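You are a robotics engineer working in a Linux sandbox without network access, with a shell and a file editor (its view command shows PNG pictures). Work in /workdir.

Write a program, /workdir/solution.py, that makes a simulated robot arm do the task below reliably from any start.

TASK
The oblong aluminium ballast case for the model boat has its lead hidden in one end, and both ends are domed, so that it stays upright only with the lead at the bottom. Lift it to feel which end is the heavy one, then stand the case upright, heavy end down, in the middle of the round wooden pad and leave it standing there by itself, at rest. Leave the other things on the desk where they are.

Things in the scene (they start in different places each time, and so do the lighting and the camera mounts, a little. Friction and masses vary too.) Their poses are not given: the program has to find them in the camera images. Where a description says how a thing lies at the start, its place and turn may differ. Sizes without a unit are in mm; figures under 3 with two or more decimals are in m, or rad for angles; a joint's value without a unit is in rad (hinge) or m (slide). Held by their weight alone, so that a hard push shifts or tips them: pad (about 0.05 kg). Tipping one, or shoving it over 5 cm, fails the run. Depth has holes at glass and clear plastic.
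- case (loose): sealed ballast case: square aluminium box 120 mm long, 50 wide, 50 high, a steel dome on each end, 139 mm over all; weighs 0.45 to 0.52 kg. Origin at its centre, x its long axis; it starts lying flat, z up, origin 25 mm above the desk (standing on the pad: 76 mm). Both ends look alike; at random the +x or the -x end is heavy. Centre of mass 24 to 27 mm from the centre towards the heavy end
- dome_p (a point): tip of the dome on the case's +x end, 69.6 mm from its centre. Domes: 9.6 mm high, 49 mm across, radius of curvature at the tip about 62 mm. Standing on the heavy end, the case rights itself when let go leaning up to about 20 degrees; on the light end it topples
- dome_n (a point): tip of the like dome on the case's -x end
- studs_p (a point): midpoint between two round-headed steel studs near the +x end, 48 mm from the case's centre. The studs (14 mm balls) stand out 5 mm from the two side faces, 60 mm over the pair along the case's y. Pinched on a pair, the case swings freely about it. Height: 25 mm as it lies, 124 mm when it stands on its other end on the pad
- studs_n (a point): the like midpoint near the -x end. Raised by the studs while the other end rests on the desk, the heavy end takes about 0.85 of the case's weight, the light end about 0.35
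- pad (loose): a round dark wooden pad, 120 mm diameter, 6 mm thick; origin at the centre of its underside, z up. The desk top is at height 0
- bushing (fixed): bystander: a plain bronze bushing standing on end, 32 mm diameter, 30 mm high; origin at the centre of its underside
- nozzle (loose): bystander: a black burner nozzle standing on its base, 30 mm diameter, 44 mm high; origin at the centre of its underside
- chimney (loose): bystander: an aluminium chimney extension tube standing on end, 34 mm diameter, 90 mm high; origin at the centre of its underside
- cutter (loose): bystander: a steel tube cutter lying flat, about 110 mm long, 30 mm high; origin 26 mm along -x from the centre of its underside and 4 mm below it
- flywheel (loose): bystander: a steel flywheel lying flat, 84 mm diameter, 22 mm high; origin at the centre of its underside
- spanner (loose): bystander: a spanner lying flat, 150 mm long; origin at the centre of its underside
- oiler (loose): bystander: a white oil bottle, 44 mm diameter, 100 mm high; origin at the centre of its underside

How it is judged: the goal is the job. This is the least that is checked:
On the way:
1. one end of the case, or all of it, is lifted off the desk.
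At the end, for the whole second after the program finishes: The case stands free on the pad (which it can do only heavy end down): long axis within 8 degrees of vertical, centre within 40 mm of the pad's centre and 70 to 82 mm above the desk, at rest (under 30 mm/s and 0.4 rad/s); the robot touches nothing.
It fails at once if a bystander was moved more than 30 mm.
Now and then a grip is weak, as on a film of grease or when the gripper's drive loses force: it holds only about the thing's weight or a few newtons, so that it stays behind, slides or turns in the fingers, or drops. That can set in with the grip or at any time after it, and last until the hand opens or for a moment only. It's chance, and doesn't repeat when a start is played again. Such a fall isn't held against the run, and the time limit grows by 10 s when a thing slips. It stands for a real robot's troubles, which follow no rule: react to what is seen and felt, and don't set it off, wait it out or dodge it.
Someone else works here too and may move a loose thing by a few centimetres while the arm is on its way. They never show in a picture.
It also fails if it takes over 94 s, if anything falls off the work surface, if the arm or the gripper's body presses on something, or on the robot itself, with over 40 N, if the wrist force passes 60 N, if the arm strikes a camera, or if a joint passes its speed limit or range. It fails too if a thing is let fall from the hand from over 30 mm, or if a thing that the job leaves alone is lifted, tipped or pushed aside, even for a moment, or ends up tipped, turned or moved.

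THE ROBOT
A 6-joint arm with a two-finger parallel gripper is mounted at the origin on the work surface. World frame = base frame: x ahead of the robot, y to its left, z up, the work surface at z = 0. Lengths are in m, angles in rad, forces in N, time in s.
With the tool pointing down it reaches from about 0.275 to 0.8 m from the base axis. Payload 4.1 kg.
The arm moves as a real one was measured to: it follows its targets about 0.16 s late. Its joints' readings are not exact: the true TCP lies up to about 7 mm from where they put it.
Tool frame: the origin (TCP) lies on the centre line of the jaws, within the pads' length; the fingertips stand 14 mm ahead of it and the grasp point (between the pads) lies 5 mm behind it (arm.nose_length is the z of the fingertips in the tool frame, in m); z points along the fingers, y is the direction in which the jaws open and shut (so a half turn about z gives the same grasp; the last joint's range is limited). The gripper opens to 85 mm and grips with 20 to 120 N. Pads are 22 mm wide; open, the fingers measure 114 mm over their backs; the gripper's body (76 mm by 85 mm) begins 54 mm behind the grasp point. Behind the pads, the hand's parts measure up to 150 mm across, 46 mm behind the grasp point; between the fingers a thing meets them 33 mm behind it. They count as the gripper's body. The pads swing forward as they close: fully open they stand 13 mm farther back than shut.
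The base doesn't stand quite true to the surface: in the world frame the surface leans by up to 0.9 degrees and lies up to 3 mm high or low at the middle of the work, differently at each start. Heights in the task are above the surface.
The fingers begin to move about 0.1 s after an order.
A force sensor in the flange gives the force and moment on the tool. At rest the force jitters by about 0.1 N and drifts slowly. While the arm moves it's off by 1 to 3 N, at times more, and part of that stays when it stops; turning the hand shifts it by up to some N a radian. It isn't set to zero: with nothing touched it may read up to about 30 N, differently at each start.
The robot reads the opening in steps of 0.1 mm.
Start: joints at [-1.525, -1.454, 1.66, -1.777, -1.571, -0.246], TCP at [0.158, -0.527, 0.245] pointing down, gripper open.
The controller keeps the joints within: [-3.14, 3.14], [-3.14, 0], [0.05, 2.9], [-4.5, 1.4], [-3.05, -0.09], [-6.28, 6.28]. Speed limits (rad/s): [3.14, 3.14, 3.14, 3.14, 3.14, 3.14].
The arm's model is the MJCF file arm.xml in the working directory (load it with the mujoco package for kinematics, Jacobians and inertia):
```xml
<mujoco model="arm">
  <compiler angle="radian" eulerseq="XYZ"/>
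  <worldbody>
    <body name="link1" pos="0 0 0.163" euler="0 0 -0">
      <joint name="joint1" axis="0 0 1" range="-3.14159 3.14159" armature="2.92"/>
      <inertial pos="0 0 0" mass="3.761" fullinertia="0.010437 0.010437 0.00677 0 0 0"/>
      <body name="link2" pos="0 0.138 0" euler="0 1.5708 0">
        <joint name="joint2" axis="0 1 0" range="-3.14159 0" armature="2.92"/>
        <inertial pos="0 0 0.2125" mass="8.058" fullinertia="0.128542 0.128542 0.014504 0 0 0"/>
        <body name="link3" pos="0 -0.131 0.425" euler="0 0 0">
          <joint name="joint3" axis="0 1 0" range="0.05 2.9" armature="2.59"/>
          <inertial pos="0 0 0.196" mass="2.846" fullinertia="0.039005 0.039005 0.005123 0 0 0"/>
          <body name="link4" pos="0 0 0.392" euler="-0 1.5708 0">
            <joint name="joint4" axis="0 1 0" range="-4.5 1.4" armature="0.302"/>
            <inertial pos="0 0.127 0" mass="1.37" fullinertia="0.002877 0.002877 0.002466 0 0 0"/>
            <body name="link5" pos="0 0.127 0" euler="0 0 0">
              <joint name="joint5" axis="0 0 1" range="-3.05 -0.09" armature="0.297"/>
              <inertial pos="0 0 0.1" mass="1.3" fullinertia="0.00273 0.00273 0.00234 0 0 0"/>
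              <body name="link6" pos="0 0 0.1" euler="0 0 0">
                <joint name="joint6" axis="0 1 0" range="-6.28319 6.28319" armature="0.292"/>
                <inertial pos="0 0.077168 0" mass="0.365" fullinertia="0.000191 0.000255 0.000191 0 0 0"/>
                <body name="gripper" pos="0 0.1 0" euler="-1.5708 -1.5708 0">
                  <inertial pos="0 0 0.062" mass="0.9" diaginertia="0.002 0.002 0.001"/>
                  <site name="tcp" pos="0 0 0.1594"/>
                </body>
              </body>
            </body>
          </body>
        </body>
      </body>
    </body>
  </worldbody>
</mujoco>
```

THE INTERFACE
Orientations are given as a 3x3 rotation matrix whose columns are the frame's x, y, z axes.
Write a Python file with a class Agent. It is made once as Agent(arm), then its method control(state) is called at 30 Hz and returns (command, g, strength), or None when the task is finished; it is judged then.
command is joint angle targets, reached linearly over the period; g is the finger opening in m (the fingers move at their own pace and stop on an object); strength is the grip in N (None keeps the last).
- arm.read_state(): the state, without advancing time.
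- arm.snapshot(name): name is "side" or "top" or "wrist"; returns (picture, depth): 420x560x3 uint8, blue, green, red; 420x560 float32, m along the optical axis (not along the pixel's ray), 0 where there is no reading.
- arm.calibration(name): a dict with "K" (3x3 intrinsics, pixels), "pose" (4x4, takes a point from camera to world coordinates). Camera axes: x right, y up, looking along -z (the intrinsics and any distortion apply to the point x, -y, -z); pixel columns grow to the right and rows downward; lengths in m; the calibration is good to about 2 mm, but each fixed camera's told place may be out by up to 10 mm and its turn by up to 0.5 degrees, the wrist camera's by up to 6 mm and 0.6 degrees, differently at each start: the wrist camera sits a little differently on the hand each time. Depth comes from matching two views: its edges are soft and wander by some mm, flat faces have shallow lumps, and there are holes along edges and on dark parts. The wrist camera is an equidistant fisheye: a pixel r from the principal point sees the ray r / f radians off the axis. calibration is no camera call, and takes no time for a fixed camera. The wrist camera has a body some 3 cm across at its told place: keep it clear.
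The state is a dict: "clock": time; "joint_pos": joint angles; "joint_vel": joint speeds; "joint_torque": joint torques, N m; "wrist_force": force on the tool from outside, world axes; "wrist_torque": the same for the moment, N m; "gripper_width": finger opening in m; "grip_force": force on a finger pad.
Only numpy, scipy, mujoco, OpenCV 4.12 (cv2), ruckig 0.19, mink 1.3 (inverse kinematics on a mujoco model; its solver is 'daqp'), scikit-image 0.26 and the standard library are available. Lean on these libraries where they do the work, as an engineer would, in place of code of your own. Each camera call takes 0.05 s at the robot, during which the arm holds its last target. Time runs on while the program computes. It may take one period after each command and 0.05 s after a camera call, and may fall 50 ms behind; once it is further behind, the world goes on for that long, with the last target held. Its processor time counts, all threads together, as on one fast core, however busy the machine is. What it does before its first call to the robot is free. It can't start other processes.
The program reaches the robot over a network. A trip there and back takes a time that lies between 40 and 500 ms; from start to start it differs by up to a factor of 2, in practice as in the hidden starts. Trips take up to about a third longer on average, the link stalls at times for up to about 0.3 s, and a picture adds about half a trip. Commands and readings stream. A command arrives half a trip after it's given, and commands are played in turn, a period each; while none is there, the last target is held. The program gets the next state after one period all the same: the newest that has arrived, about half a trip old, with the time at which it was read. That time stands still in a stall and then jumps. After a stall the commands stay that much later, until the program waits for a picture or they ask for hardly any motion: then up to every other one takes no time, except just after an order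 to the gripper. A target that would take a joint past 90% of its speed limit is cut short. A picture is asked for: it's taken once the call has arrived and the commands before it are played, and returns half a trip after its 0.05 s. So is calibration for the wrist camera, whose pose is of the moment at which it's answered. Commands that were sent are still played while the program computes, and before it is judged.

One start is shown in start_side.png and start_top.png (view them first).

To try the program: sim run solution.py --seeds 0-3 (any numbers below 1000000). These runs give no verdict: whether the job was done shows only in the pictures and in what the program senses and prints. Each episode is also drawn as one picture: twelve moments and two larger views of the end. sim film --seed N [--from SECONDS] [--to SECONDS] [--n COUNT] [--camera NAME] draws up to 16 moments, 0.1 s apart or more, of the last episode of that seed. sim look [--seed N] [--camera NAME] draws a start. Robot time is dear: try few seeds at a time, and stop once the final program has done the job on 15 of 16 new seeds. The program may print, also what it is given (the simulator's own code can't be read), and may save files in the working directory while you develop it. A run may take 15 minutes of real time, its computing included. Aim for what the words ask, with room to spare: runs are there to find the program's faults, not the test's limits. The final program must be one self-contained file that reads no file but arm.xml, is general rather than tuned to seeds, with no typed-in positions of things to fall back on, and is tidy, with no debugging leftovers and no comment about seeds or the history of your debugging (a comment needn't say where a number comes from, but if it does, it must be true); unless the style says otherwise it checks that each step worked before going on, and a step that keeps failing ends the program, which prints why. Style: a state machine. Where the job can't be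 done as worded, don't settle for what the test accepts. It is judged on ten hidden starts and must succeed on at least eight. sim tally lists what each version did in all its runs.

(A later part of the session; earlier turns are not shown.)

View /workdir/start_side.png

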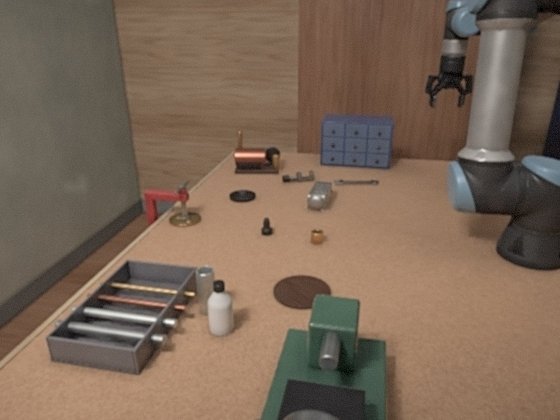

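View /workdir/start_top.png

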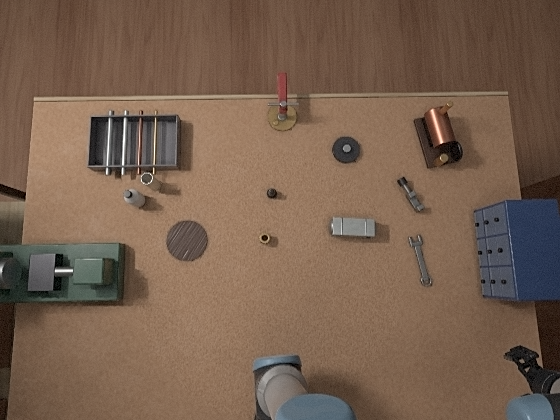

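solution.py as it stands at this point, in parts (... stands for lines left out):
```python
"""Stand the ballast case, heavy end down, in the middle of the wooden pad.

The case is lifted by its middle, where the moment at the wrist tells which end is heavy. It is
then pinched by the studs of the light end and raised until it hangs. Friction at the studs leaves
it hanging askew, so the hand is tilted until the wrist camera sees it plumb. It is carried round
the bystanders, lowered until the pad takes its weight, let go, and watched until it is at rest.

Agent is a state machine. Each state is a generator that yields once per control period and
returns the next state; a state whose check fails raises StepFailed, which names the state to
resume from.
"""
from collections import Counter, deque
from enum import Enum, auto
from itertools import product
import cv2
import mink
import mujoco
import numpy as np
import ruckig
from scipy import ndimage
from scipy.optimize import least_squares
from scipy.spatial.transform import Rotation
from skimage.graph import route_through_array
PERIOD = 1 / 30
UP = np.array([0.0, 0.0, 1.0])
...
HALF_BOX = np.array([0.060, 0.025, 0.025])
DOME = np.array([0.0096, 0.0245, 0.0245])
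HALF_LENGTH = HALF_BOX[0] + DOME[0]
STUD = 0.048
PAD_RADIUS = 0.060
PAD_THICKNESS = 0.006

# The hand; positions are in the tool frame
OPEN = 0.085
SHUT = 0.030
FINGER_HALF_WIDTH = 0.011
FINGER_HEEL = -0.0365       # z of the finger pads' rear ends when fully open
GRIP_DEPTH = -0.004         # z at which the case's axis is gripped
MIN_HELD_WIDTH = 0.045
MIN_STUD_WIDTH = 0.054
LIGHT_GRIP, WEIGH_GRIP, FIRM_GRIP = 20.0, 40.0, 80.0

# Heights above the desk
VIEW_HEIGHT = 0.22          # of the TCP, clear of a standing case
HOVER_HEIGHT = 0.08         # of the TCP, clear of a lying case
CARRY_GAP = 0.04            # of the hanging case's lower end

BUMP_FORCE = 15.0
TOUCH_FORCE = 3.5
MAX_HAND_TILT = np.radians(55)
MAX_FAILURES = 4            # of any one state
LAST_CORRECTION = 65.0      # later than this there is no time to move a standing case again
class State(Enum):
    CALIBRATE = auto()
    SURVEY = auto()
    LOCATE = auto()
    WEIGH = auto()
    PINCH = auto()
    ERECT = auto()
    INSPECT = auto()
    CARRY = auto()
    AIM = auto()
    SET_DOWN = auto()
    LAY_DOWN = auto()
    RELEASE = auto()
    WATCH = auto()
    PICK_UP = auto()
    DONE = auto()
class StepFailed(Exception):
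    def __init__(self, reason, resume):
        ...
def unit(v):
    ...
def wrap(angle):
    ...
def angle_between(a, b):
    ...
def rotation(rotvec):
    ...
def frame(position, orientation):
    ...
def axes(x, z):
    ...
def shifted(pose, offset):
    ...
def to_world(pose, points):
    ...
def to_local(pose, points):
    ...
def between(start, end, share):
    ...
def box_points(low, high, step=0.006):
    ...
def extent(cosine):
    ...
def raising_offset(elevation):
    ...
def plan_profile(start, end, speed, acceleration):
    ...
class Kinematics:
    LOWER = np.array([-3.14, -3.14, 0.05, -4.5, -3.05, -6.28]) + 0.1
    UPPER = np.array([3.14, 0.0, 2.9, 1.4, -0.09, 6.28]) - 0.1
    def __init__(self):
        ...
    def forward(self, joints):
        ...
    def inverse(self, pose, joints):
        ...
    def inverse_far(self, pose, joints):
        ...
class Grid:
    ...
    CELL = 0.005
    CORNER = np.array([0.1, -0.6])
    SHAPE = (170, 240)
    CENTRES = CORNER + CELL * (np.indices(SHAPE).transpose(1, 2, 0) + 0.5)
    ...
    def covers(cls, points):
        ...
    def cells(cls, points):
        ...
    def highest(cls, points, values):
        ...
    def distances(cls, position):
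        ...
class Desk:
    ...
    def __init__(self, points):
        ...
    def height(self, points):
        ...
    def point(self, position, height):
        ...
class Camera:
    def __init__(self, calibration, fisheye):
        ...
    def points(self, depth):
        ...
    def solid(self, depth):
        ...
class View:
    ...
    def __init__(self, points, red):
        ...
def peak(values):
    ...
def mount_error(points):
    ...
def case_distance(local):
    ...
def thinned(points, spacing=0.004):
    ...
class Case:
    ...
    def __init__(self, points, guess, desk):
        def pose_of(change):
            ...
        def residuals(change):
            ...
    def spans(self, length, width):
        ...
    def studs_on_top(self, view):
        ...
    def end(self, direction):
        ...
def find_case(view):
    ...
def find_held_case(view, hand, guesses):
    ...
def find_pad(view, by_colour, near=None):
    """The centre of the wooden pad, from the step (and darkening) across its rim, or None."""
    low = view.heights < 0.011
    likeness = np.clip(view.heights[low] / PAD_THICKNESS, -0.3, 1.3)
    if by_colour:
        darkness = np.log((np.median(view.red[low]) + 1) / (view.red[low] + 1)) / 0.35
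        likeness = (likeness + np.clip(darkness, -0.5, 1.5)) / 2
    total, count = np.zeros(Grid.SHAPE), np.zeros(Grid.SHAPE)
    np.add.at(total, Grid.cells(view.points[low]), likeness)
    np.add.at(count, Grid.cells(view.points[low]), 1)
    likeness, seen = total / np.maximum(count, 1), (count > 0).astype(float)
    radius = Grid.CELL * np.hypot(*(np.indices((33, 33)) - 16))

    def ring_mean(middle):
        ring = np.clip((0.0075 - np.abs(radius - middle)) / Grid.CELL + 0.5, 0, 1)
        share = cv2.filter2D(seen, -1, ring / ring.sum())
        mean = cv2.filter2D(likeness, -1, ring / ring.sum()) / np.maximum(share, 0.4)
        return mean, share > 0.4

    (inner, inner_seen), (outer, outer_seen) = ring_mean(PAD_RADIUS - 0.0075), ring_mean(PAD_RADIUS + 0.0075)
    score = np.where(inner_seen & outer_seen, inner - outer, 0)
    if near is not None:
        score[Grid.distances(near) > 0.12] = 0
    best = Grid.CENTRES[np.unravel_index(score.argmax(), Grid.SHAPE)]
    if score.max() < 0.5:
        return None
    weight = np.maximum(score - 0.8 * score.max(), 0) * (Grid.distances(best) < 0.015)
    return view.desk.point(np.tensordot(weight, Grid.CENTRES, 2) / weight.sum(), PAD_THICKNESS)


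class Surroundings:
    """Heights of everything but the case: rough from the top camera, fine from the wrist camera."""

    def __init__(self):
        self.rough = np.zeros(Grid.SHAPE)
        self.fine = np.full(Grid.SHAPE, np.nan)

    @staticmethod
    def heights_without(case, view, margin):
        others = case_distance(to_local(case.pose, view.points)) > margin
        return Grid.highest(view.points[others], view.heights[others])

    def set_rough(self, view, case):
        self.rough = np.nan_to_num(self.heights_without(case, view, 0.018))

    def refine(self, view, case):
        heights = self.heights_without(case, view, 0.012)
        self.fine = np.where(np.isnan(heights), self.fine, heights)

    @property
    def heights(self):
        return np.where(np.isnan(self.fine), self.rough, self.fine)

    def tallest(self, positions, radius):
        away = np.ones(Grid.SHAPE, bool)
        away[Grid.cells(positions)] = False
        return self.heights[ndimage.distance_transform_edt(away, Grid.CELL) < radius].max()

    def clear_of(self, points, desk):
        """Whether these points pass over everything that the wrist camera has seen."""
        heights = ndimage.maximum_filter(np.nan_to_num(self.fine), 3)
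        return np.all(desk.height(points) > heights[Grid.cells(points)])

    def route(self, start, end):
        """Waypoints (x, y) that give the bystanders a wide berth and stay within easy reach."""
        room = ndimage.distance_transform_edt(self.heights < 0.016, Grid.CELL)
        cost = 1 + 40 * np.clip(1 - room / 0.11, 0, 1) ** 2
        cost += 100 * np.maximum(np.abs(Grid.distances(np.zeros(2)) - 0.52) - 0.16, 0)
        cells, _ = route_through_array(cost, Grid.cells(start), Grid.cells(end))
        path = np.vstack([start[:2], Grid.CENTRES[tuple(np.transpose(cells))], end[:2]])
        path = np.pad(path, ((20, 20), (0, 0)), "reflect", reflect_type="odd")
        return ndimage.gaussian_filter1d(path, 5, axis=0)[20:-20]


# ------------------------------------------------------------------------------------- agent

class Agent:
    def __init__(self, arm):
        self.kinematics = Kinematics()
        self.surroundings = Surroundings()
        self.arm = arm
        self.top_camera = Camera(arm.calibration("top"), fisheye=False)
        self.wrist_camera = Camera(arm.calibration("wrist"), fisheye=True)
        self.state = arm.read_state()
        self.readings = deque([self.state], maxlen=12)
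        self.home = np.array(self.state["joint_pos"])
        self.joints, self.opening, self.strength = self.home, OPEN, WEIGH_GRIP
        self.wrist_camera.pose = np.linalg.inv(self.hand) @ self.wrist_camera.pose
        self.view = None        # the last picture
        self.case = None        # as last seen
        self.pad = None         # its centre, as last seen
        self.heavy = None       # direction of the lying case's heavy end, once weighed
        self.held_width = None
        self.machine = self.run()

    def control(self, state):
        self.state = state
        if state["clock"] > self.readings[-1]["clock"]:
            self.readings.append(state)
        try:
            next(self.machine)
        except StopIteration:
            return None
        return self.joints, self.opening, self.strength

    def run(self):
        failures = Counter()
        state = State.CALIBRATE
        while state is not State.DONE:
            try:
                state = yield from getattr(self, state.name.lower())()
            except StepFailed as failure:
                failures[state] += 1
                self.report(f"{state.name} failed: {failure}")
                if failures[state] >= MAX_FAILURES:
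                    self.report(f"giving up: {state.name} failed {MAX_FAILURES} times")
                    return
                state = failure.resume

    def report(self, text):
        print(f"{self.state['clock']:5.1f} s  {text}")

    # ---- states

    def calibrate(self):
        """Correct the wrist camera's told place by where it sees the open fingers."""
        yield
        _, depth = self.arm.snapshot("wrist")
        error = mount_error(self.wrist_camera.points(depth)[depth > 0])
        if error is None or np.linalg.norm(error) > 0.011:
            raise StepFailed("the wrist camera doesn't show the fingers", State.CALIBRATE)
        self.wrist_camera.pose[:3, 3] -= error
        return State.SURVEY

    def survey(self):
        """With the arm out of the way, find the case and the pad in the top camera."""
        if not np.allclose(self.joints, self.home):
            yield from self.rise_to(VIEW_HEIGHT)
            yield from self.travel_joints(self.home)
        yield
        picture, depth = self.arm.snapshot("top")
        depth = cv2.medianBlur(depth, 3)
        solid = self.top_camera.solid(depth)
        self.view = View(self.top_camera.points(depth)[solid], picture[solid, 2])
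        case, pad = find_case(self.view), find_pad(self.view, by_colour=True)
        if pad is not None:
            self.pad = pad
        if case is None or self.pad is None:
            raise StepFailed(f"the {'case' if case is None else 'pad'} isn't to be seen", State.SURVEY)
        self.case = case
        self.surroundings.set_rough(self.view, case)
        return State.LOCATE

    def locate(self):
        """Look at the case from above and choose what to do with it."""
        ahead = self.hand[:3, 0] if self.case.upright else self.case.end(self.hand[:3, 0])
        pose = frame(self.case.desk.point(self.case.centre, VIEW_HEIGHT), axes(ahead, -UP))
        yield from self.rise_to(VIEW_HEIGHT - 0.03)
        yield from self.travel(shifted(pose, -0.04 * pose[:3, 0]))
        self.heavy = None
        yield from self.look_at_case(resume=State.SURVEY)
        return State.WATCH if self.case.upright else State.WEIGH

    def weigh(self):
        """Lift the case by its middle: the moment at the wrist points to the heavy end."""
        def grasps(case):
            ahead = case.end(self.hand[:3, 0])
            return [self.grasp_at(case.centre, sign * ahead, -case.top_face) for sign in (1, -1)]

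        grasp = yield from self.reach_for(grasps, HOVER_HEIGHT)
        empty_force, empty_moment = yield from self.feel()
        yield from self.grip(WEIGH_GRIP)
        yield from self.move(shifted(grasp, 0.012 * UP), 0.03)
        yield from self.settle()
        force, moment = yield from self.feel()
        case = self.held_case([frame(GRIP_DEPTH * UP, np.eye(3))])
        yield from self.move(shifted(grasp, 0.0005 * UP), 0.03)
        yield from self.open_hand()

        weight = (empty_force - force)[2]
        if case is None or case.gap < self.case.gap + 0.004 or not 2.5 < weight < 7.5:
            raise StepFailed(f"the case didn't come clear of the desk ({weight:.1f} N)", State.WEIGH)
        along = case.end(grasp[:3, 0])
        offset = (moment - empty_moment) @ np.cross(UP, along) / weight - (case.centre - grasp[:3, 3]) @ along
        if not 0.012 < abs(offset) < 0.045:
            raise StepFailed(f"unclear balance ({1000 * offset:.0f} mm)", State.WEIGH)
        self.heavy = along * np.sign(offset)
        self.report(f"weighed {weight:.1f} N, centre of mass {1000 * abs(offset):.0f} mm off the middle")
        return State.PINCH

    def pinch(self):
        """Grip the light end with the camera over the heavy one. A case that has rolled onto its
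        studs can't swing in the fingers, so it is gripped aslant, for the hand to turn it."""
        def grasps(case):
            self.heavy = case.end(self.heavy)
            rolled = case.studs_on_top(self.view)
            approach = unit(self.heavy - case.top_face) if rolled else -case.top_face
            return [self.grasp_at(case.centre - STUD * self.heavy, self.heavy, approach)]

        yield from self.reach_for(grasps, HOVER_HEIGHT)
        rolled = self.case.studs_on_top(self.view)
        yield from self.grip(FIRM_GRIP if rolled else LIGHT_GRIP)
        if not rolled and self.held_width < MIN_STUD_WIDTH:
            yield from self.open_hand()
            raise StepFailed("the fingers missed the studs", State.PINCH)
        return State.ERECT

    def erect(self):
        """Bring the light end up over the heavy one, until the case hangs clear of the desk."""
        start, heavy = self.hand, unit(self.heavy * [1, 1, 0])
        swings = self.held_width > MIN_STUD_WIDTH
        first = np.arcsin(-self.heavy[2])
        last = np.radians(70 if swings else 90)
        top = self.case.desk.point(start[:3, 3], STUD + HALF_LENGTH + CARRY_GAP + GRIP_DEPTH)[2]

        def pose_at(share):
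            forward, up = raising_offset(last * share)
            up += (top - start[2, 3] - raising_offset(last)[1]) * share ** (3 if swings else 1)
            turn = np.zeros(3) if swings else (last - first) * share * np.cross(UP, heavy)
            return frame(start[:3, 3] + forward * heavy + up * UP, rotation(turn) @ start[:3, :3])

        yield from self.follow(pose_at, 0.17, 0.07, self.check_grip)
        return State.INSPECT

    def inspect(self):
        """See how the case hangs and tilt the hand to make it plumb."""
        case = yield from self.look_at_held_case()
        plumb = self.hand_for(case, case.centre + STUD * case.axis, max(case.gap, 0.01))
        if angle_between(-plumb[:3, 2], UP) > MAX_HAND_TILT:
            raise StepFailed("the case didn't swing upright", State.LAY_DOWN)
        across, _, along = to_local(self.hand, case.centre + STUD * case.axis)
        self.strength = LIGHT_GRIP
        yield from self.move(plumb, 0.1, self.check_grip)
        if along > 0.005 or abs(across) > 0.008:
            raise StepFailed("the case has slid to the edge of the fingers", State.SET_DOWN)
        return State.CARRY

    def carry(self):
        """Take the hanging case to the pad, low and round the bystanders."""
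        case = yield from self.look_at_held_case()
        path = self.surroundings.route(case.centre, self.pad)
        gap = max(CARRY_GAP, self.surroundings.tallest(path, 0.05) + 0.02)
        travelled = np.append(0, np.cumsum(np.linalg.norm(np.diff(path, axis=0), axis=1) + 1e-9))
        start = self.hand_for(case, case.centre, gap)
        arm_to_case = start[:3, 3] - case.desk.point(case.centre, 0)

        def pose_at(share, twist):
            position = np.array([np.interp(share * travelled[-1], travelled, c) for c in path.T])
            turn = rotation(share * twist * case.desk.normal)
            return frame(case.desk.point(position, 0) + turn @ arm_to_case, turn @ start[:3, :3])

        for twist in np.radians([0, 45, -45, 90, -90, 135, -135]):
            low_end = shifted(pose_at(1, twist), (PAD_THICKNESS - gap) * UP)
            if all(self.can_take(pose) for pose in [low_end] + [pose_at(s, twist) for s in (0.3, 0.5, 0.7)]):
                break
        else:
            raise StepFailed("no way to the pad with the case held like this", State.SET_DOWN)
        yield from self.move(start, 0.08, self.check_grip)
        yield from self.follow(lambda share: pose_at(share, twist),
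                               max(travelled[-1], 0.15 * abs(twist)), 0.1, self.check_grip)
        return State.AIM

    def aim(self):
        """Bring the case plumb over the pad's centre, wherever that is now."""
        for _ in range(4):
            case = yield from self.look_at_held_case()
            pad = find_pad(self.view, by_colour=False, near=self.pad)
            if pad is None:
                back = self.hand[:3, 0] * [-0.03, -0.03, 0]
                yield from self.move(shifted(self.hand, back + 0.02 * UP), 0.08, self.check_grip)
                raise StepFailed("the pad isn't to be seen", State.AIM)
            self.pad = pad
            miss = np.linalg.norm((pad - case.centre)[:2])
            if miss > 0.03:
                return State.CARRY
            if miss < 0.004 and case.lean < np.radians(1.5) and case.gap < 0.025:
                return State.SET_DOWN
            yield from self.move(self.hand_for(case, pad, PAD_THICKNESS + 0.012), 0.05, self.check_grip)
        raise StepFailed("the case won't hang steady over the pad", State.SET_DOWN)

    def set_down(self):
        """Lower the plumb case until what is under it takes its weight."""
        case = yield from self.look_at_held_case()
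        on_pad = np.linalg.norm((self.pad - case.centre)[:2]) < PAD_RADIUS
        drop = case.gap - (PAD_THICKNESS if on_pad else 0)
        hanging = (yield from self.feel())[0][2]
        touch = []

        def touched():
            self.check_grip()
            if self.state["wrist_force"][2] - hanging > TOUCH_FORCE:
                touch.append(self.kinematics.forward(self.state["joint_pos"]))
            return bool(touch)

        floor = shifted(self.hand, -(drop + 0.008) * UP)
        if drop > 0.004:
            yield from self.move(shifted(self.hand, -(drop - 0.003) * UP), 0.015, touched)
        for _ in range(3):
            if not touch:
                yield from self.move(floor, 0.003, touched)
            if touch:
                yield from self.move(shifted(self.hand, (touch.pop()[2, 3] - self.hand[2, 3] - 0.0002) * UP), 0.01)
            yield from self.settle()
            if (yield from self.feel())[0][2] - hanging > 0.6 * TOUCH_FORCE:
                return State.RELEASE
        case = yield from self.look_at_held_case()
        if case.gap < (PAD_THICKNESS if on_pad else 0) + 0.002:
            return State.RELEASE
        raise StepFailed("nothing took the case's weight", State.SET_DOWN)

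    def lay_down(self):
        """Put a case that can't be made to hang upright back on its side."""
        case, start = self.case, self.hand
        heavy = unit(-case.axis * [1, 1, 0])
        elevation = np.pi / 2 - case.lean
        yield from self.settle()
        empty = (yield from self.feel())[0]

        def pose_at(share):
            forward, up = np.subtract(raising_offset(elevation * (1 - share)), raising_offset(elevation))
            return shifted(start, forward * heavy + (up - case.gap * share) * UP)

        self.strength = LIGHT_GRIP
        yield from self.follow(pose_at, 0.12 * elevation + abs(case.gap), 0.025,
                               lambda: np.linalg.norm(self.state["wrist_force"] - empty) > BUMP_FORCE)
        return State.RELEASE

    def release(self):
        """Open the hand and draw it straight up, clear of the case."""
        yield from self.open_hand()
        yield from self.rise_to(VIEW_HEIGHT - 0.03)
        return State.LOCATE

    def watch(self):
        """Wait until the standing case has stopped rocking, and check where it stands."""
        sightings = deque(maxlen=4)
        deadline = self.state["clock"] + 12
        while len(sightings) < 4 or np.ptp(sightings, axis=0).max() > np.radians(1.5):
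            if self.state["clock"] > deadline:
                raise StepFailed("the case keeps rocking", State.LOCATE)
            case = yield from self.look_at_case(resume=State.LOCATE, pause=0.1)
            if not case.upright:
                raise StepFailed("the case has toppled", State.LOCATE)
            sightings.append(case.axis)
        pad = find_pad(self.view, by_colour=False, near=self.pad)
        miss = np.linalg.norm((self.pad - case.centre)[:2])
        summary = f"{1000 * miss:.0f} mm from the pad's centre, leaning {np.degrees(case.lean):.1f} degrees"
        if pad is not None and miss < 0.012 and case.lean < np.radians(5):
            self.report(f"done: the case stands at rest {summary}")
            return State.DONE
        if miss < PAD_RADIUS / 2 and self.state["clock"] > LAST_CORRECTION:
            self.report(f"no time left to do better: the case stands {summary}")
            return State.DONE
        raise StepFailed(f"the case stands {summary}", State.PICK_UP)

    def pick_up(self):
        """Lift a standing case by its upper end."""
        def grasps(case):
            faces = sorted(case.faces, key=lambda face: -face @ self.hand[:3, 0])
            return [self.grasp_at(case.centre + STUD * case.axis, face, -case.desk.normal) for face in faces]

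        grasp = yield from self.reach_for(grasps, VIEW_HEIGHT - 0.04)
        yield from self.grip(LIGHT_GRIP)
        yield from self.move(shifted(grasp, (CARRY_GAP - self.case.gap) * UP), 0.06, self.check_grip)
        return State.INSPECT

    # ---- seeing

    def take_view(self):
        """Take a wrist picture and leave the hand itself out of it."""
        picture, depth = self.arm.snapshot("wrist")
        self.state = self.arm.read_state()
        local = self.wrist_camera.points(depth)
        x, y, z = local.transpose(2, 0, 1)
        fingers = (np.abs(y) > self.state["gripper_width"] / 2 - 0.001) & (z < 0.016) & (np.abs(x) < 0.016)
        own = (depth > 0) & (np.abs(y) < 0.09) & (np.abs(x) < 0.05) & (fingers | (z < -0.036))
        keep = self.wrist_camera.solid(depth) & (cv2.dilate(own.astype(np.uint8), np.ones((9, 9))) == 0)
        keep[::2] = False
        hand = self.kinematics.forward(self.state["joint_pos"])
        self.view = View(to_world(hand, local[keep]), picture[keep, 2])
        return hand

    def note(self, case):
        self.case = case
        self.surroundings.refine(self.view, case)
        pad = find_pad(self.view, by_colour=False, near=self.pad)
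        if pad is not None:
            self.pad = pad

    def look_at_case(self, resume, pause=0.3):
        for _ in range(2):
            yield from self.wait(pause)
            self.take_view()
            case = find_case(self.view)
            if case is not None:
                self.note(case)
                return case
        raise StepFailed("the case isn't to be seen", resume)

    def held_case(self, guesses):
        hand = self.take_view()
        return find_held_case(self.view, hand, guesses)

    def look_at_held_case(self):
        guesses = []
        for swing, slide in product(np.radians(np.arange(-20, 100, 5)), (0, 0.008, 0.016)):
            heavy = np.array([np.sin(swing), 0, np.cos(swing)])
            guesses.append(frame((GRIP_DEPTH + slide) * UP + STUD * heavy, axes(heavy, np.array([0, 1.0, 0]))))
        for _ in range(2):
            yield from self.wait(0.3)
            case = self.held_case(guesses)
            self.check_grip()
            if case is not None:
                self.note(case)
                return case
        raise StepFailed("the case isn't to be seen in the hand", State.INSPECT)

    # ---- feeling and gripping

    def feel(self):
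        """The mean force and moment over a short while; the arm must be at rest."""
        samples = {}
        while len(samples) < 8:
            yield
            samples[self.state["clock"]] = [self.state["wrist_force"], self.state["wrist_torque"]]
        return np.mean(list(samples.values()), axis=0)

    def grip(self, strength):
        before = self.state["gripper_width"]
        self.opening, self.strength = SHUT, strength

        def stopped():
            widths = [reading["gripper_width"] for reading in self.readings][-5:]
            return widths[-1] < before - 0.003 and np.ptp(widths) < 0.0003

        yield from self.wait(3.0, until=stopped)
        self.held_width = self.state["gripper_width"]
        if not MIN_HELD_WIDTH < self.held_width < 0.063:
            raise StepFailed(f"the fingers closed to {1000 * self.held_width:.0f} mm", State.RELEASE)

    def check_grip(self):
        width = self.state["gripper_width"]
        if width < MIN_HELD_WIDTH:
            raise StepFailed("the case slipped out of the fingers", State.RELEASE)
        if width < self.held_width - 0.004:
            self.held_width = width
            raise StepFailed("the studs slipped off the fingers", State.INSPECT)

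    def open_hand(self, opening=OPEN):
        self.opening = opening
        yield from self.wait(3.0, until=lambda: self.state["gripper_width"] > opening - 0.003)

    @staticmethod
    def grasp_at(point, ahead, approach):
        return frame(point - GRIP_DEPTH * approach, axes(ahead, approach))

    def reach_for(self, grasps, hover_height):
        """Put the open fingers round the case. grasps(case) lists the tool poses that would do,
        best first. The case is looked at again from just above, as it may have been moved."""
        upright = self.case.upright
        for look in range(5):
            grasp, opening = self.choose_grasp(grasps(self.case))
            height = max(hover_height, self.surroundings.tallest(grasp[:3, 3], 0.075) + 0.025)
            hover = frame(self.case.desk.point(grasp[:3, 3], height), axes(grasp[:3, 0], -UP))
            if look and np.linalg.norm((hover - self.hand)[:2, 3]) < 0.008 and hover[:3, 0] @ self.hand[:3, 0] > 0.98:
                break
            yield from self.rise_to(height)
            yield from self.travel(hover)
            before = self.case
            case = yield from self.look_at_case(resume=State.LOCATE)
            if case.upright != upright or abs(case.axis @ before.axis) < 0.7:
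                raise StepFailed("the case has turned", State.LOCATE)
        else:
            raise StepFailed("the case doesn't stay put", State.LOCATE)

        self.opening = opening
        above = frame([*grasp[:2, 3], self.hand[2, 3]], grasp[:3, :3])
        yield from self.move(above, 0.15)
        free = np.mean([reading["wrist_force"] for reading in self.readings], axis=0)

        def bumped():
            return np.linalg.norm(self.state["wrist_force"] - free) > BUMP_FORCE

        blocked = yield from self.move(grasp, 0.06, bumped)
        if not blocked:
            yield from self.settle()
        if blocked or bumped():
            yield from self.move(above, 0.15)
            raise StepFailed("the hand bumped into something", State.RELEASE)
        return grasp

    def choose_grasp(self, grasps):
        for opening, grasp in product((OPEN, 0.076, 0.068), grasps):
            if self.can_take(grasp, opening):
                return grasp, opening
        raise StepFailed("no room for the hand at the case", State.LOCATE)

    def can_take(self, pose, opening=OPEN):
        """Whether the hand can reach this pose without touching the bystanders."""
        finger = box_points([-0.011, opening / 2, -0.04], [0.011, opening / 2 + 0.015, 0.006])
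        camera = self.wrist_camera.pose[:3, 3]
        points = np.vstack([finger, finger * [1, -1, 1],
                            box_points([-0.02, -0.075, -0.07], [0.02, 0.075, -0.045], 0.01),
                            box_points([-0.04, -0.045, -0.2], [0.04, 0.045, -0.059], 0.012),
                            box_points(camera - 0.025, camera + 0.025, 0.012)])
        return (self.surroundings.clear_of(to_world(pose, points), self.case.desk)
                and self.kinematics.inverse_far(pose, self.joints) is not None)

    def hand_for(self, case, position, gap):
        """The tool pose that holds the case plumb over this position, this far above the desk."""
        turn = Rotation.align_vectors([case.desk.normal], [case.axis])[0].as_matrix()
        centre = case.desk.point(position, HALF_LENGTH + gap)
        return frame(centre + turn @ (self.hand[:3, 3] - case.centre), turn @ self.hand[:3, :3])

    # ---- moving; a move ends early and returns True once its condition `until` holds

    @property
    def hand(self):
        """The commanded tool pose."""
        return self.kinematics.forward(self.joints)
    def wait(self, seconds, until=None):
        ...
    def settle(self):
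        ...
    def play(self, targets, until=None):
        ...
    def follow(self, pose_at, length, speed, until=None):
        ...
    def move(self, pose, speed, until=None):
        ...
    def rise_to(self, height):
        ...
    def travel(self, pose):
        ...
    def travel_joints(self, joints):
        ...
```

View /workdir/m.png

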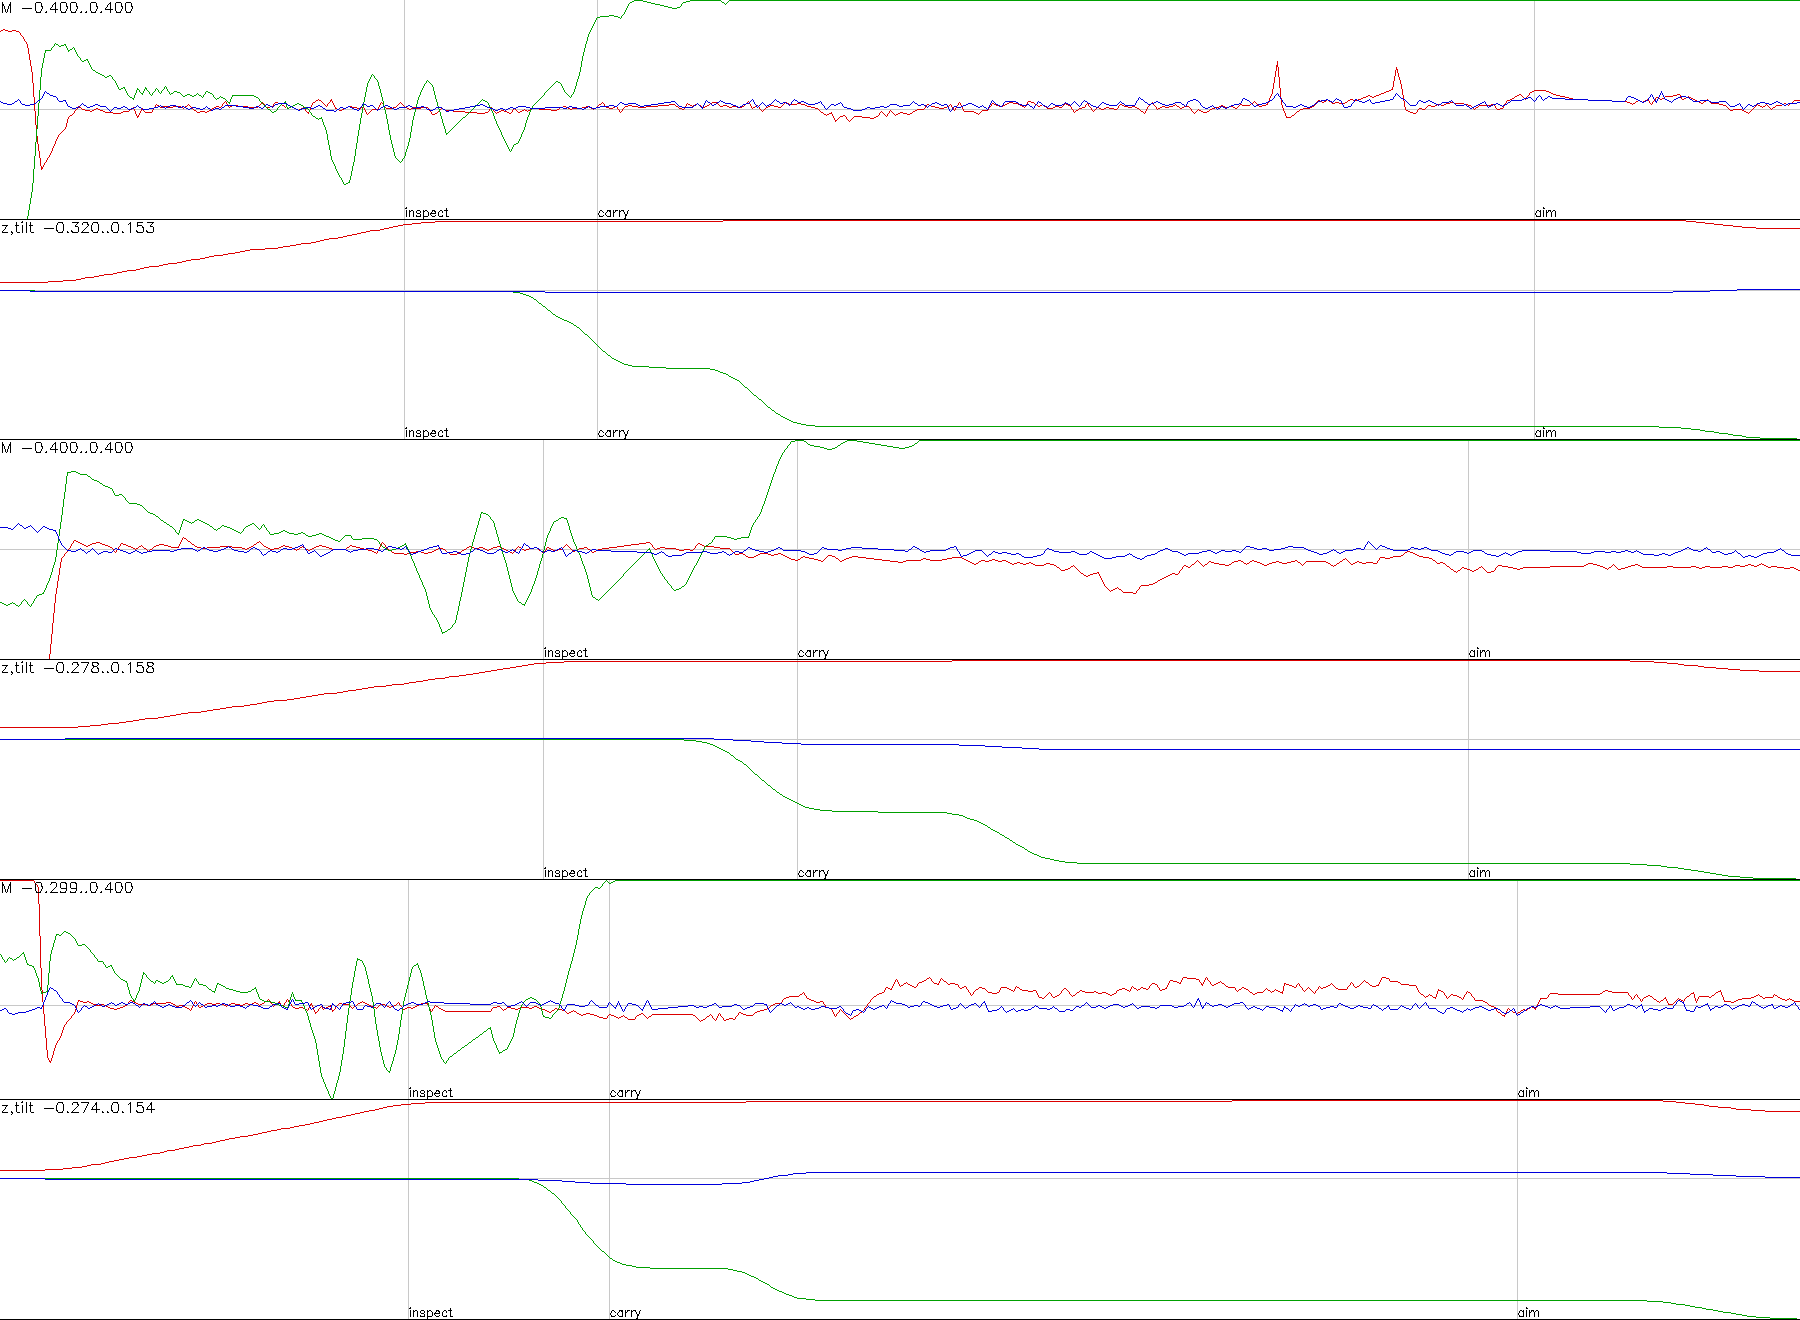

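```bash
cd /workdir; python - <<'E'
s=open('solution.py').read()
def rep(a,b):
    global s
    assert s.count(a)==1,(s.count(a),a)
    s=s.replace(a,b)
def block(a,b,new):
    global s
    i=s.index(a);j=s.index(b,i);s=s[:i]+new+s[j:]
block("The case is lifted by its middle","Agent is a state machine",'''The case is lifted by its middle, where the moment at the wrist tells which end is heavy. It is
then pinched by the studs of the light end and raised until it hangs, carried round the bystanders,
made plumb over the pad, lowered until the pad takes its weight, let go, and watched until it is
at rest.

''')
rep("GRIP_DEPTH = -0.004 ","GRIP_DEPTH = -0.005 ")
rep("LIGHT_GRIP, WEIGH_GRIP, FIRM_GRIP = 20.0, 40.0, 80.0","""LIGHT_GRIP = 20.0           # lets the case swing on its studs, and slide if it is pressed down
FIRM_GRIP = 80.0""")
rep("self.home, OPEN, WEIGH_GRIP","self.home, OPEN, LIGHT_GRIP")
rep("HOVER_HEIGHT = 0.08         # of the TCP, clear of a lying case","""OVER_STANDING = 0.19        # of the TCP, just clear of a standing case
OVER_LYING = 0.08           # of the TCP, just clear of a lying case""")
rep("VIEW_HEIGHT = 0.22          # of the TCP, clear of a standing case","VIEW_HEIGHT = 0.22          # of the TCP, for a wide view")
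s=s.replace("HOVER_HEIGHT","OVER_LYING").replace("VIEW_HEIGHT - 0.03","OVER_STANDING").replace("VIEW_HEIGHT - 0.04","OVER_STANDING")
rep("""        self.pad = None         # its""","""        self.spot = None        # where to look for it
        self.pad = None         # its""")
rep("self.pad = None         # its centre, as last seen","self.pad = None         # the pad's centre, as last seen")
rep("        self.case = case\n        self.surroundings.set_rough","        self.case, self.spot = case, case.centre\n        self.surroundings.set_rough")
block("        ahead = self.hand[:3, 0] if self.case.upright","        yield from self.look_at_case(resume=State.SURVEY)",'''        ahead = self.hand[:3, 0] if self.case.upright else self.case.end(self.hand[:3, 0])
        yield from self.view_from_above(self.spot, ahead, [0.04, 0, 0])
''')
block("        yield from self.grip(WEIGH_GRIP)","        weight = ",'''        yield from self.grip(LIGHT_GRIP)
        yield from self.move(shifted(grasp, 0.012 * UP), 0.03)
        yield from self.settle()
        force, moment = yield from self.feel()
        case = self.held_case([frame(GRIP_DEPTH * UP, np.eye(3))])
        lifted = 0.0 if case is None else np.clip(case.gap - self.case.gap, 0, 0.012)
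        yield from self.move(shifted(self.hand, (0.0005 - lifted) * UP), 0.03)
        yield from self.open_hand()

''')
rep("if case is None or case.gap < self.case.gap + 0.004 or not","if lifted < 0.004 or not")
block("    def inspect(self)","    def aim(self)",'''    def inspect(self):
        """See how the case hangs. If it doesn't come upright by itself, tilt the hand."""
        for _ in range(3):
            case = yield from self.look_at_held_case()
            if case.lean < np.radians(15):
                break
            plumb = self.plumb_pose(case)
            propped = case.gap < 0.01 and case.lean > np.radians(35)
            if propped or angle_between(-plumb[:3, 2], UP) > MAX_HAND_TILT:
                raise StepFailed("the case didn't swing upright", State.LAY_DOWN)
            yield from self.move(plumb, 0.1, self.check_grip)
        else:
            raise StepFailed("the case keeps swinging", State.INSPECT)
        self.strength = LIGHT_GRIP
        across, _, along = to_local(self.hand, case.centre + STUD * case.axis)
        if along > 0.005 or abs(across) > 0.008:
            raise StepFailed("the case has slid to the edge of the fingers", State.SET_DOWN)
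        return State.CARRY

    def carry(self):
        """Take the hanging case to the pad, low and round the bystanders."""
        desk, hand = self.case.desk, self.hand
        path = self.surroundings.route(hand[:3, 3], self.pad)
        travelled = np.append(0, np.cumsum(np.linalg.norm(np.diff(path, axis=0), axis=1) + 1e-9))
        gap = max(CARRY_GAP, self.surroundings.tallest(path, 0.05) + 0.02)
        height = desk.height(hand[:3, 3]) + gap - self.case.gap

        def pose_at(share, twist):
            position = np.array([np.interp(share * travelled[-1], travelled, c) for c in path.T])
            return frame(desk.point(position, height), rotation(share * twist * desk.normal) @ hand[:3, :3])

        for twist in np.radians([0, 45, -45, 90, -90, 135, -135]):
            poses = [pose_at(share, twist) for share in (0.25, 0.5, 0.75, 1)]
            if all(map(self.can_take, poses + [shifted(poses[-1], (PAD_THICKNESS - gap) * UP)])):
                break
        else:
            raise StepFailed("no way to the pad with the case held like this", State.SET_DOWN)
        yield from self.move(pose_at(0, twist), 0.08, self.check_grip)
        yield from self.follow(lambda share: pose_at(share, twist),
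                               max(travelled[-1], 0.15 * abs(twist)), 0.1, self.check_grip)
        return State.AIM

''')
rep("""            if miss > 0.03:
                return State.CARRY
""","""            if miss > 0.05:
                raise StepFailed("the pad has been moved", State.CARRY)
""")
rep("case.lean < np.radians(1.5) and","case.lean < np.radians(2) and")
rep("""        case = yield from self.look_at_held_case()
        on_pad =""","""        case = self.case
        if case.lean > np.radians(3):
            yield from self.move(self.plumb_pose(case), 0.05, self.check_grip)
            case = yield from self.look_at_held_case()
        on_pad =""")
block("        drop = case.gap -","    def lay_down",'''        ground = PAD_THICKNESS if on_pad else 0
        drop = case.gap - ground
        hanging = (yield from self.feel())[0][2]

        def touched():
            self.check_grip()
            return self.state["wrist_force"][2] - hanging > TOUCH_FORCE

        near, floor = (shifted(self.hand, (margin - drop) * UP) for margin in (0.003, -0.008))
        felt = drop > 0.004 and (yield from self.move(near, 0.015, touched))
        for _ in range(3):
            if felt or (yield from self.move(floor, 0.003, touched)):
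                # The commands have run ahead of the readings: go back to where the touch was felt.
                overshoot = self.kinematics.forward(self.state["joint_pos"])[2, 3] - self.hand[2, 3]
                yield from self.move(shifted(self.hand, overshoot * UP), 0.01)
            felt = False
            yield from self.settle()
            if (yield from self.feel())[0][2] - hanging > 0.6 * TOUCH_FORCE:
                break
        else:
            case = yield from self.look_at_held_case()
            if case.gap > ground + 0.002:
                raise StepFailed("nothing took the case's weight", State.SET_DOWN)
        yield from self.let_go()
        return State.WATCH

''')
block("    def release(self)","        sightings = deque",'''    def release(self):
        """Get the hand clear and start over from wherever the case has ended up."""
        self.spot = self.hand[:3, 3]
        yield from self.let_go()
        return State.LOCATE

    def watch(self):
        """Wait until the standing case has stopped rocking, and check where it stands."""
        ahead = max(self.case.faces, key=lambda face: face @ self.hand[:3, 0])
        yield from self.view_from_above(self.case.centre, ahead, [0, 0.11, 0])  # two sides show
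''')
rep("case.lean < np.radians(5):","case.lean < np.radians(6):")
rep("face, -case.desk.normal) for face","face, -case.axis) for face")
rep("        self.case = case\n        self.surroundings.refine","        self.case, self.spot = case, case.centre\n        self.surroundings.refine")
rep("    def take_view(self):",'''    def view_from_above(self, position, ahead, offset):
        """Go to viewing height, with the position at this offset in the tool frame."""
        orientation = axes(ahead, -UP)
        yield from self.rise_to(OVER_STANDING)
        yield from self.travel(frame(self.case.desk.point(position, VIEW_HEIGHT) - orientation @ offset,
                                     orientation))

    def take_view(self):''')
block("    def open_hand(self","    @staticmethod\n    def grasp_at",'''    def open_hand(self):
        self.opening = self.free_opening
        if not (yield from self.wait(4.0, until=lambda: self.state["gripper_width"] > self.opening - 0.003)):
            raise StepFailed("the fingers don't open", State.RELEASE)

    def let_go(self):
        """Open the hand and draw it back from the case."""
        yield from self.open_hand()
        back = -self.hand[:3, 2]
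        rise = OVER_STANDING - self.case.desk.height(self.hand[:3, 3])
        if rise > 0.004:
            yield from self.move(shifted(self.hand, rise * UP + 0.03 * back * [1, 1, 0]), 0.12)

''')
rep("        self.held_width = None\n","        self.held_width = None\n        self.free_opening = OPEN  # as wide as there is room for at the last grasp\n")
rep("""        self.opening = opening
        above = frame([*grasp[:2, 3], self.hand[2, 3]], grasp[:3, :3])
""","""        self.opening = self.free_opening = opening
        above = shifted(grasp, grasp[:3, 2] * (self.hand[2, 3] - grasp[2, 3]) / grasp[2, 2])
""")
rep("""        free = np.mean([reading""","""        free = np.median([reading""")
rep("""        swings = self.held_width""","""        self.free_opening = OPEN
        swings = self.held_width""") if False else None
rep("    # ---- moving;",'''    def plumb_pose(self, case):
        """The tool pose that holds the case plumb where it is, clear of the desk and the pad."""
        return self.hand_for(case, case.centre + STUD * case.axis, max(case.gap, PAD_THICKNESS + 0.006))

    # ---- moving;''')
open('solution.py','w').write(s)
E
cat > dev/inject.py <<'E'

Hooked=Agent
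class Agent(Hooked):
    t0=None;done=False
    def control(s,st):
        r=Hooked.control(s,st)
        if r is None or s.done: return r
        if s.t0 is None and s.tag==TAG and s.opening==SHUT: s.t0=st['clock']
        if s.t0 is not None and st['clock']>s.t0+DELAY:
            s.n=getattr(s,'n',0)+1
            if s.n==1: print('   INJECT',st['clock'])
            if s.n>=N: s.done=True
            return r[0],W,r[2]
        return r
E
mk(){ (cat solution.py dev/hooks.py dev/inject.py; echo "TAG,DELAY,N,W=$2") > dev/$1.py; }
mk a "'carry',2.0,4,.066"; mk b "'erect',1.3,2,.064"
sim run dev/a.py --seeds 4-5; sim run dev/b.py --seeds 6
```

```text
seed 4: ran (74.01 s, 2.15 s of it while the program computed)
  peaks (forces smoothed over 0.04 s; joint_speed as a share of its limit): {'wrist_N': 7.48, 'joint_speed': 0.69}
  printed:
       2.9 locate c [ 0.5577 -0.0745  0.0288] lean 90.0 gap -0.0003 m 1.00 pad [0.8328 0.5225 0.001 ] stud  w 0.0850
       4.5 weigh c [ 0.5577 -0.0744  0.0289] lean 90.0 gap -0.0002 m 1.00 pad [0.8328 0.5225 0.001 ] stud  w 0.0850
     10.5 s  weighed 6.0 N, centre of mass 21 mm off the middle
       13.9 pinch c [ 0.5565 -0.0757  0.0287] lean 89.9 gap -0.0003 m 1.00 pad [0.8328 0.5225 0.001 ] stud  w 0.0850
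       20.1 inspect c [ 0.5507 -0.0588  0.1118] lean 10.4 gap 0.0383 m 1.00 pad [0.8328 0.5225 0.001 ] stud [ 0.0003 -0.0004 -0.0023] w 0.0577
     20.1 s  CARRY failed: no way to the pad with the case held like this
       22.0 set_down c [ 0.5524 -0.0634  0.112 ] lean 4.0 gap 0.0382 m 1.00 pad [0.8328 0.5225 0.001 ] stud [ 0.0005 -0.0004 -0.0023] w 0.0577
       33.1 watch c [ 0.5505 -0.0605  0.0723] lean 3.2 gap -0.0007 m 1.00 pad [0.8328 0.5225 0.001 ] stud  w 0.0850
       33.4 watch c [ 0.5507 -0.0613  0.0723] lean 2.9 gap -0.0008 m 0.99 pad [0.8328 0.5225 0.001 ] stud  w 0.0850
       33.7 watch c [ 0.551  -0.0613  0.0722] lean 3.2 gap -0.0008 m 0.99 pad [0.8328 0.5225 0.001 ] stud  w 0.0850
       34.2 watch c [ 0.5506 -0.0613  0.0723] lean 2.8 gap -0.0008 m 0.99 pad [0.8328 0.5225 0.001 ] stud  w 0.0850
     34.2 s  WATCH failed: the case stands 648 mm from the pad's centre, leaning 2.8 degrees
       35.7 pick_up c [ 0.5511 -0.0613  0.0729] lean 2.1 gap -0.0008 m 1.00 pad [0.8328 0.5225 0.001 ] stud  w 0.0850
       40.6 inspect c [ 0.5508 -0.0609  0.1126] lean 2.5 gap 0.0388 m 1.00 pad [0.8328 0.5225 0.001 ] stud [ 0.0002 -0.0004 -0.0039] w 0.0578
     40.6 s  CARRY failed: no way to the pad with the case held like this
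       49.2 watch c [ 0.5484 -0.0634  0.0725] lean 3.1 gap -0.0007 m 1.00 pad [0.8328 0.5225 0.001 ] stud  w 0.0850
       49.5 watch c [ 0.5505 -0.0632  0.0723] lean 2.9 gap -0.0008 m 1.00 pad [0.8328 0.5225 0.001 ] stud  w 0.0850
       49.8 watch c [ 0.5507 -0.063   0.0723] lean 3.0 gap -0.0008 m 1.00 pad [0.8328 0.5225 0.001 ] stud  w 0.0850
       50.1 watch c [ 0.5506 -0.0631  0.0723] lean 2.7 gap -0.0008 m 1.00 pad [0.8328 0.5225 0.001 ] stud  w 0.0850
     50.1 s  WATCH failed: the case stands 650 mm from the pad's centre, leaning 2.7 degrees
       51.6 pick_up c [ 0.5513 -0.0627  0.073 ] lean 2.5 gap -0.0007 m 1.00 pad [0.8328 0.5225 0.001 ] stud  w 0.0850
       56.6 inspect c [ 0.5508 -0.0628  0.1126] lean 2.4 gap 0.0388 m 1.00 pad [0.8328 0.5225 0.001 ] stud [ 0.0003 -0.0006 -0.0039] w 0.0578
     56.6 s  CARRY failed: no way to the pad with the case held like this
       65.2 watch c [ 0.5497 -0.0648  0.0723] lean 3.0 gap -0.0008 m 1.00 pad [0.8328 0.5225 0.001 ] stud  w 0.0850
       65.5 watch c [ 0.5502 -0.0643  0.0724] lean 2.8 gap -0.0007 m 1.00 pad [0.8328 0.5225 0.001 ] stud  w 0.0850
       65.8 watch c [ 0.5506 -0.0645  0.0723] lean 3.1 gap -0.0008 m 0.99 pad [0.8328 0.5225 0.001 ] stud  w 0.0850
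       66.1 watch c [ 0.5503 -0.0646  0.0722] lean 2.6 gap -0.0009 m 1.00 pad [0.8328 0.5225 0.001 ] stud  w 0.0850
     66.1 s  WATCH failed: the case stands 651 mm from the pad's centre, leaning 2.6 degrees
       67.6 pick_up c [ 0.551  -0.0643  0.073 ] lean 2.6 gap -0.0008 m 1.00 pad [0.8328 0.5225 0.001 ] stud  w 0.0850
       72.4 inspect c [ 0.5506 -0.064   0.1125] lean 2.7 gap 0.0387 m 1.00 pad [0.8328 0.5225 0.001 ] stud [ 0.0004 -0.0005 -0.0038] w 0.0578
     72.4 s  CARRY failed: no way to the pad with the case held like this
     72.4 s  giving up: CARRY failed 4 times
    calibrate@0.0 survey@0.1 locate@0.2 weigh@2.9 pinch@10.5 erect@16.8 inspect@19.7 carry@20.1 set_down@20.1 watch@29.2 pick_up@34.2 inspect@40.2 carry@40.6 set_down@40.6 watch@47.9 pick_up@50.1 inspect@56.0 carry@56.6 set_down@56.6 watch@63.9 pick_up@66.1 inspect@72.0 carry@72.4
    mount [ 0.0001 -0.0009  0.0034]
seed 5: ran (40.72 s, 1.25 s of it while the program computed)
  peaks (forces smoothed over 0.04 s; joint_speed as a share of its limit): {'wrist_N': 9.54, 'joint_speed': 0.69}
  printed:
       3.5 locate c [0.4449 0.2264 0.0268] lean 89.7 gap -0.0000 m 1.00 pad [ 0.6234 -0.1605 -0.0075] stud  w 0.0850
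       5.1 weigh c [0.445  0.2252 0.0271] lean 89.7 gap -0.0002 m 1.00 pad [ 0.6234 -0.1605 -0.0075] stud  w 0.0850
     11.1 s  weighed 4.3 N, centre of mass 13 mm off the middle
       14.6 pinch c [0.4444 0.225  0.0271] lean 89.8 gap -0.0001 m 1.00 pad [ 0.6234 -0.1605 -0.0075] stud  w 0.0850
       20.7 inspect c [0.4538 0.2347 0.1091] lean 5.8 gap 0.0376 m 1.00 pad [ 0.6193 -0.1717  0.0043] stud [-0.0009 -0.0003 -0.0026] w 0.0577
       28.3 aim c [ 0.6225 -0.167   0.1077] lean 7.0 gap 0.0410 m 0.99 pad [ 0.6224 -0.1655  0.0032] stud [-0.0007 -0.0004 -0.0024] w 0.0577
       29.8 aim c [ 0.6248 -0.164   0.085 ] lean 3.2 gap 0.0179 m 0.99 pad [ 0.6226 -0.1654  0.0034] stud [-0.0006 -0.0004 -0.0025] w 0.0577
       31.1 aim c [ 0.6236 -0.1647  0.0851] lean 1.3 gap 0.0179 m 0.99 pad [ 0.6226 -0.1655  0.0035] stud [-0.0005 -0.0006 -0.0025] w 0.0577
       37.5 watch c [ 0.6186 -0.1643  0.0728] lean 3.8 gap 0.0064 m 1.00 pad [ 0.6209 -0.1663  0.0028] stud  w 0.0850
       37.8 watch c [ 0.6193 -0.165   0.0728] lean 3.6 gap 0.0064 m 1.00 pad [ 0.6215 -0.1669  0.0028] stud  w 0.0850
       38.0 watch c [ 0.6198 -0.1669  0.0728] lean 3.8 gap 0.0064 m 1.00 pad [ 0.6221 -0.1672  0.0028] stud  w 0.0850
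       38.4 watch c [ 0.6194 -0.1649  0.0728] lean 3.6 gap 0.0064 m 1.00 pad [ 0.6219 -0.1673  0.0028] stud  w 0.0850
       38.7 watch c [ 0.6195 -0.164   0.0728] lean 3.2 gap 0.0064 m 1.00 pad [ 0.6216 -0.1674  0.0028] stud  w 0.0850
       39.0 watch c [ 0.6194 -0.1662  0.0728] lean 3.4 gap 0.0064 m 1.00 pad [ 0.622  -0.1671  0.0028] stud  w 0.0850
       39.3 watch c [ 0.6192 -0.1657  0.0728] lean 3.4 gap 0.0064 m 1.00 pad [ 0.6224 -0.1673  0.0028] stud  w 0.0850
     39.3 s  done: the case stands at rest 4 mm from the pad's centre, leaning 3.4 degrees
    calibrate@0.0 survey@0.1 locate@0.4 weigh@3.5 pinch@11.1 erect@17.4 inspect@20.3 carry@20.7 aim@27.9 set_down@31.1 watch@36.0
    mount [0.0029 0.0003 0.0026]
seed 4 drawn, picture: /workdir/pics/film_13_4.png
seed 5 drawn, picture: /workdir/pics/film_13_5.png
2 run
seed 6: ran (41.35 s, 1.97 s of it while the program computed)
  peaks (forces smoothed over 0.04 s; joint_speed as a share of its limit): {'wrist_N': 8.99, 'joint_speed': 0.69}
  printed:
       2.9 locate c [ 0.4944 -0.1246  0.0273] lean 89.9 gap -0.0003 m 1.00 pad [0.5505 0.1857 0.0077] stud  w 0.0850
       4.5 weigh c [ 0.4936 -0.1252  0.0281] lean 89.9 gap -0.0002 m 1.00 pad [0.5481 0.1861 0.0084] stud  w 0.0850
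     10.6 s  weighed 4.2 N, centre of mass 23 mm off the middle
       14.1 pinch c [ 0.4921 -0.1242  0.0277] lean 90.0 gap -0.0001 m 1.00 pad [0.5481 0.1861 0.0084] stud  w 0.0850
       20.5 inspect c [ 0.5052 -0.1188  0.1111] lean 7.4 gap 0.0387 m 1.00 pad [0.5462 0.1862 0.0087] stud [-0.0005 -0.0004 -0.0027] w 0.0577
       27.1 aim c [0.5514 0.1888 0.1122] lean 8.3 gap 0.0393 m 1.00 pad [0.5443 0.184  0.0095] stud [-0.0006 -0.0001 -0.0026] w 0.0577
       28.8 aim c [0.5472 0.1846 0.0912] lean 3.4 gap 0.0180 m 0.99 pad [0.5444 0.183  0.0096] stud [-0.0005 -0.0002 -0.0027] w 0.0577
       30.1 aim c [0.5454 0.1831 0.0912] lean 1.1 gap 0.0180 m 0.99 pad [0.5441 0.1832 0.0097] stud [-0.0004 -0.0003 -0.0027] w 0.0577
       36.3 watch c [0.5414 0.1842 0.0789] lean 3.7 gap 0.0060 m 1.00 pad [0.5443 0.1832 0.0092] stud  w 0.0850
       36.8 watch c [0.5427 0.1864 0.0787] lean 3.9 gap 0.0061 m 0.99 pad [0.5443 0.1823 0.0091] stud  w 0.0850
       37.2 watch c [0.5413 0.1838 0.0787] lean 3.9 gap 0.0060 m 1.00 pad [0.5443 0.1824 0.009 ] stud  w 0.0850
       37.6 watch c [0.5416 0.1845 0.0787] lean 3.9 gap 0.0061 m 0.99 pad [0.5445 0.1824 0.009 ] stud  w 0.0850
       38.0 watch c [0.5425 0.1857 0.0787] lean 3.7 gap 0.0060 m 1.00 pad [0.5446 0.1822 0.009 ] stud  w 0.0850
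       38.3 watch c [0.5417 0.1837 0.0787] lean 3.7 gap 0.0061 m 1.00 pad [0.5445 0.1821 0.009 ] stud  w 0.0850
       38.7 watch c [0.542  0.1849 0.0787] lean 4.1 gap 0.0060 m 1.00 pad [0.5445 0.1824 0.009 ] stud  w 0.0850
       39.1 watch c [0.5423 0.1854 0.0787] lean 3.8 gap 0.0061 m 1.00 pad [0.5445 0.1822 0.009 ] stud  w 0.0850
       39.5 watch c [0.5416 0.1839 0.0787] lean 3.9 gap 0.0061 m 1.00 pad [0.5446 0.182  0.0091] stud  w 0.0850
       39.8 watch c [0.542  0.185  0.0786] lean 3.8 gap 0.0060 m 1.00 pad [0.5445 0.1823 0.009 ] stud  w 0.0850
     39.8 s  done: the case stands at rest 4 mm from the pad's centre, leaning 3.8 degrees
    calibrate@0.0 survey@0.1 locate@0.3 weigh@2.9 pinch@10.6 erect@17.0 inspect@19.9 carry@20.5 aim@26.6 set_down@30.1 watch@35.2
    mount [-0.0011  0.0008 -0.005 ]
seed 6 drawn, picture: /workdir/pics/film_14_6.png
1 run
```

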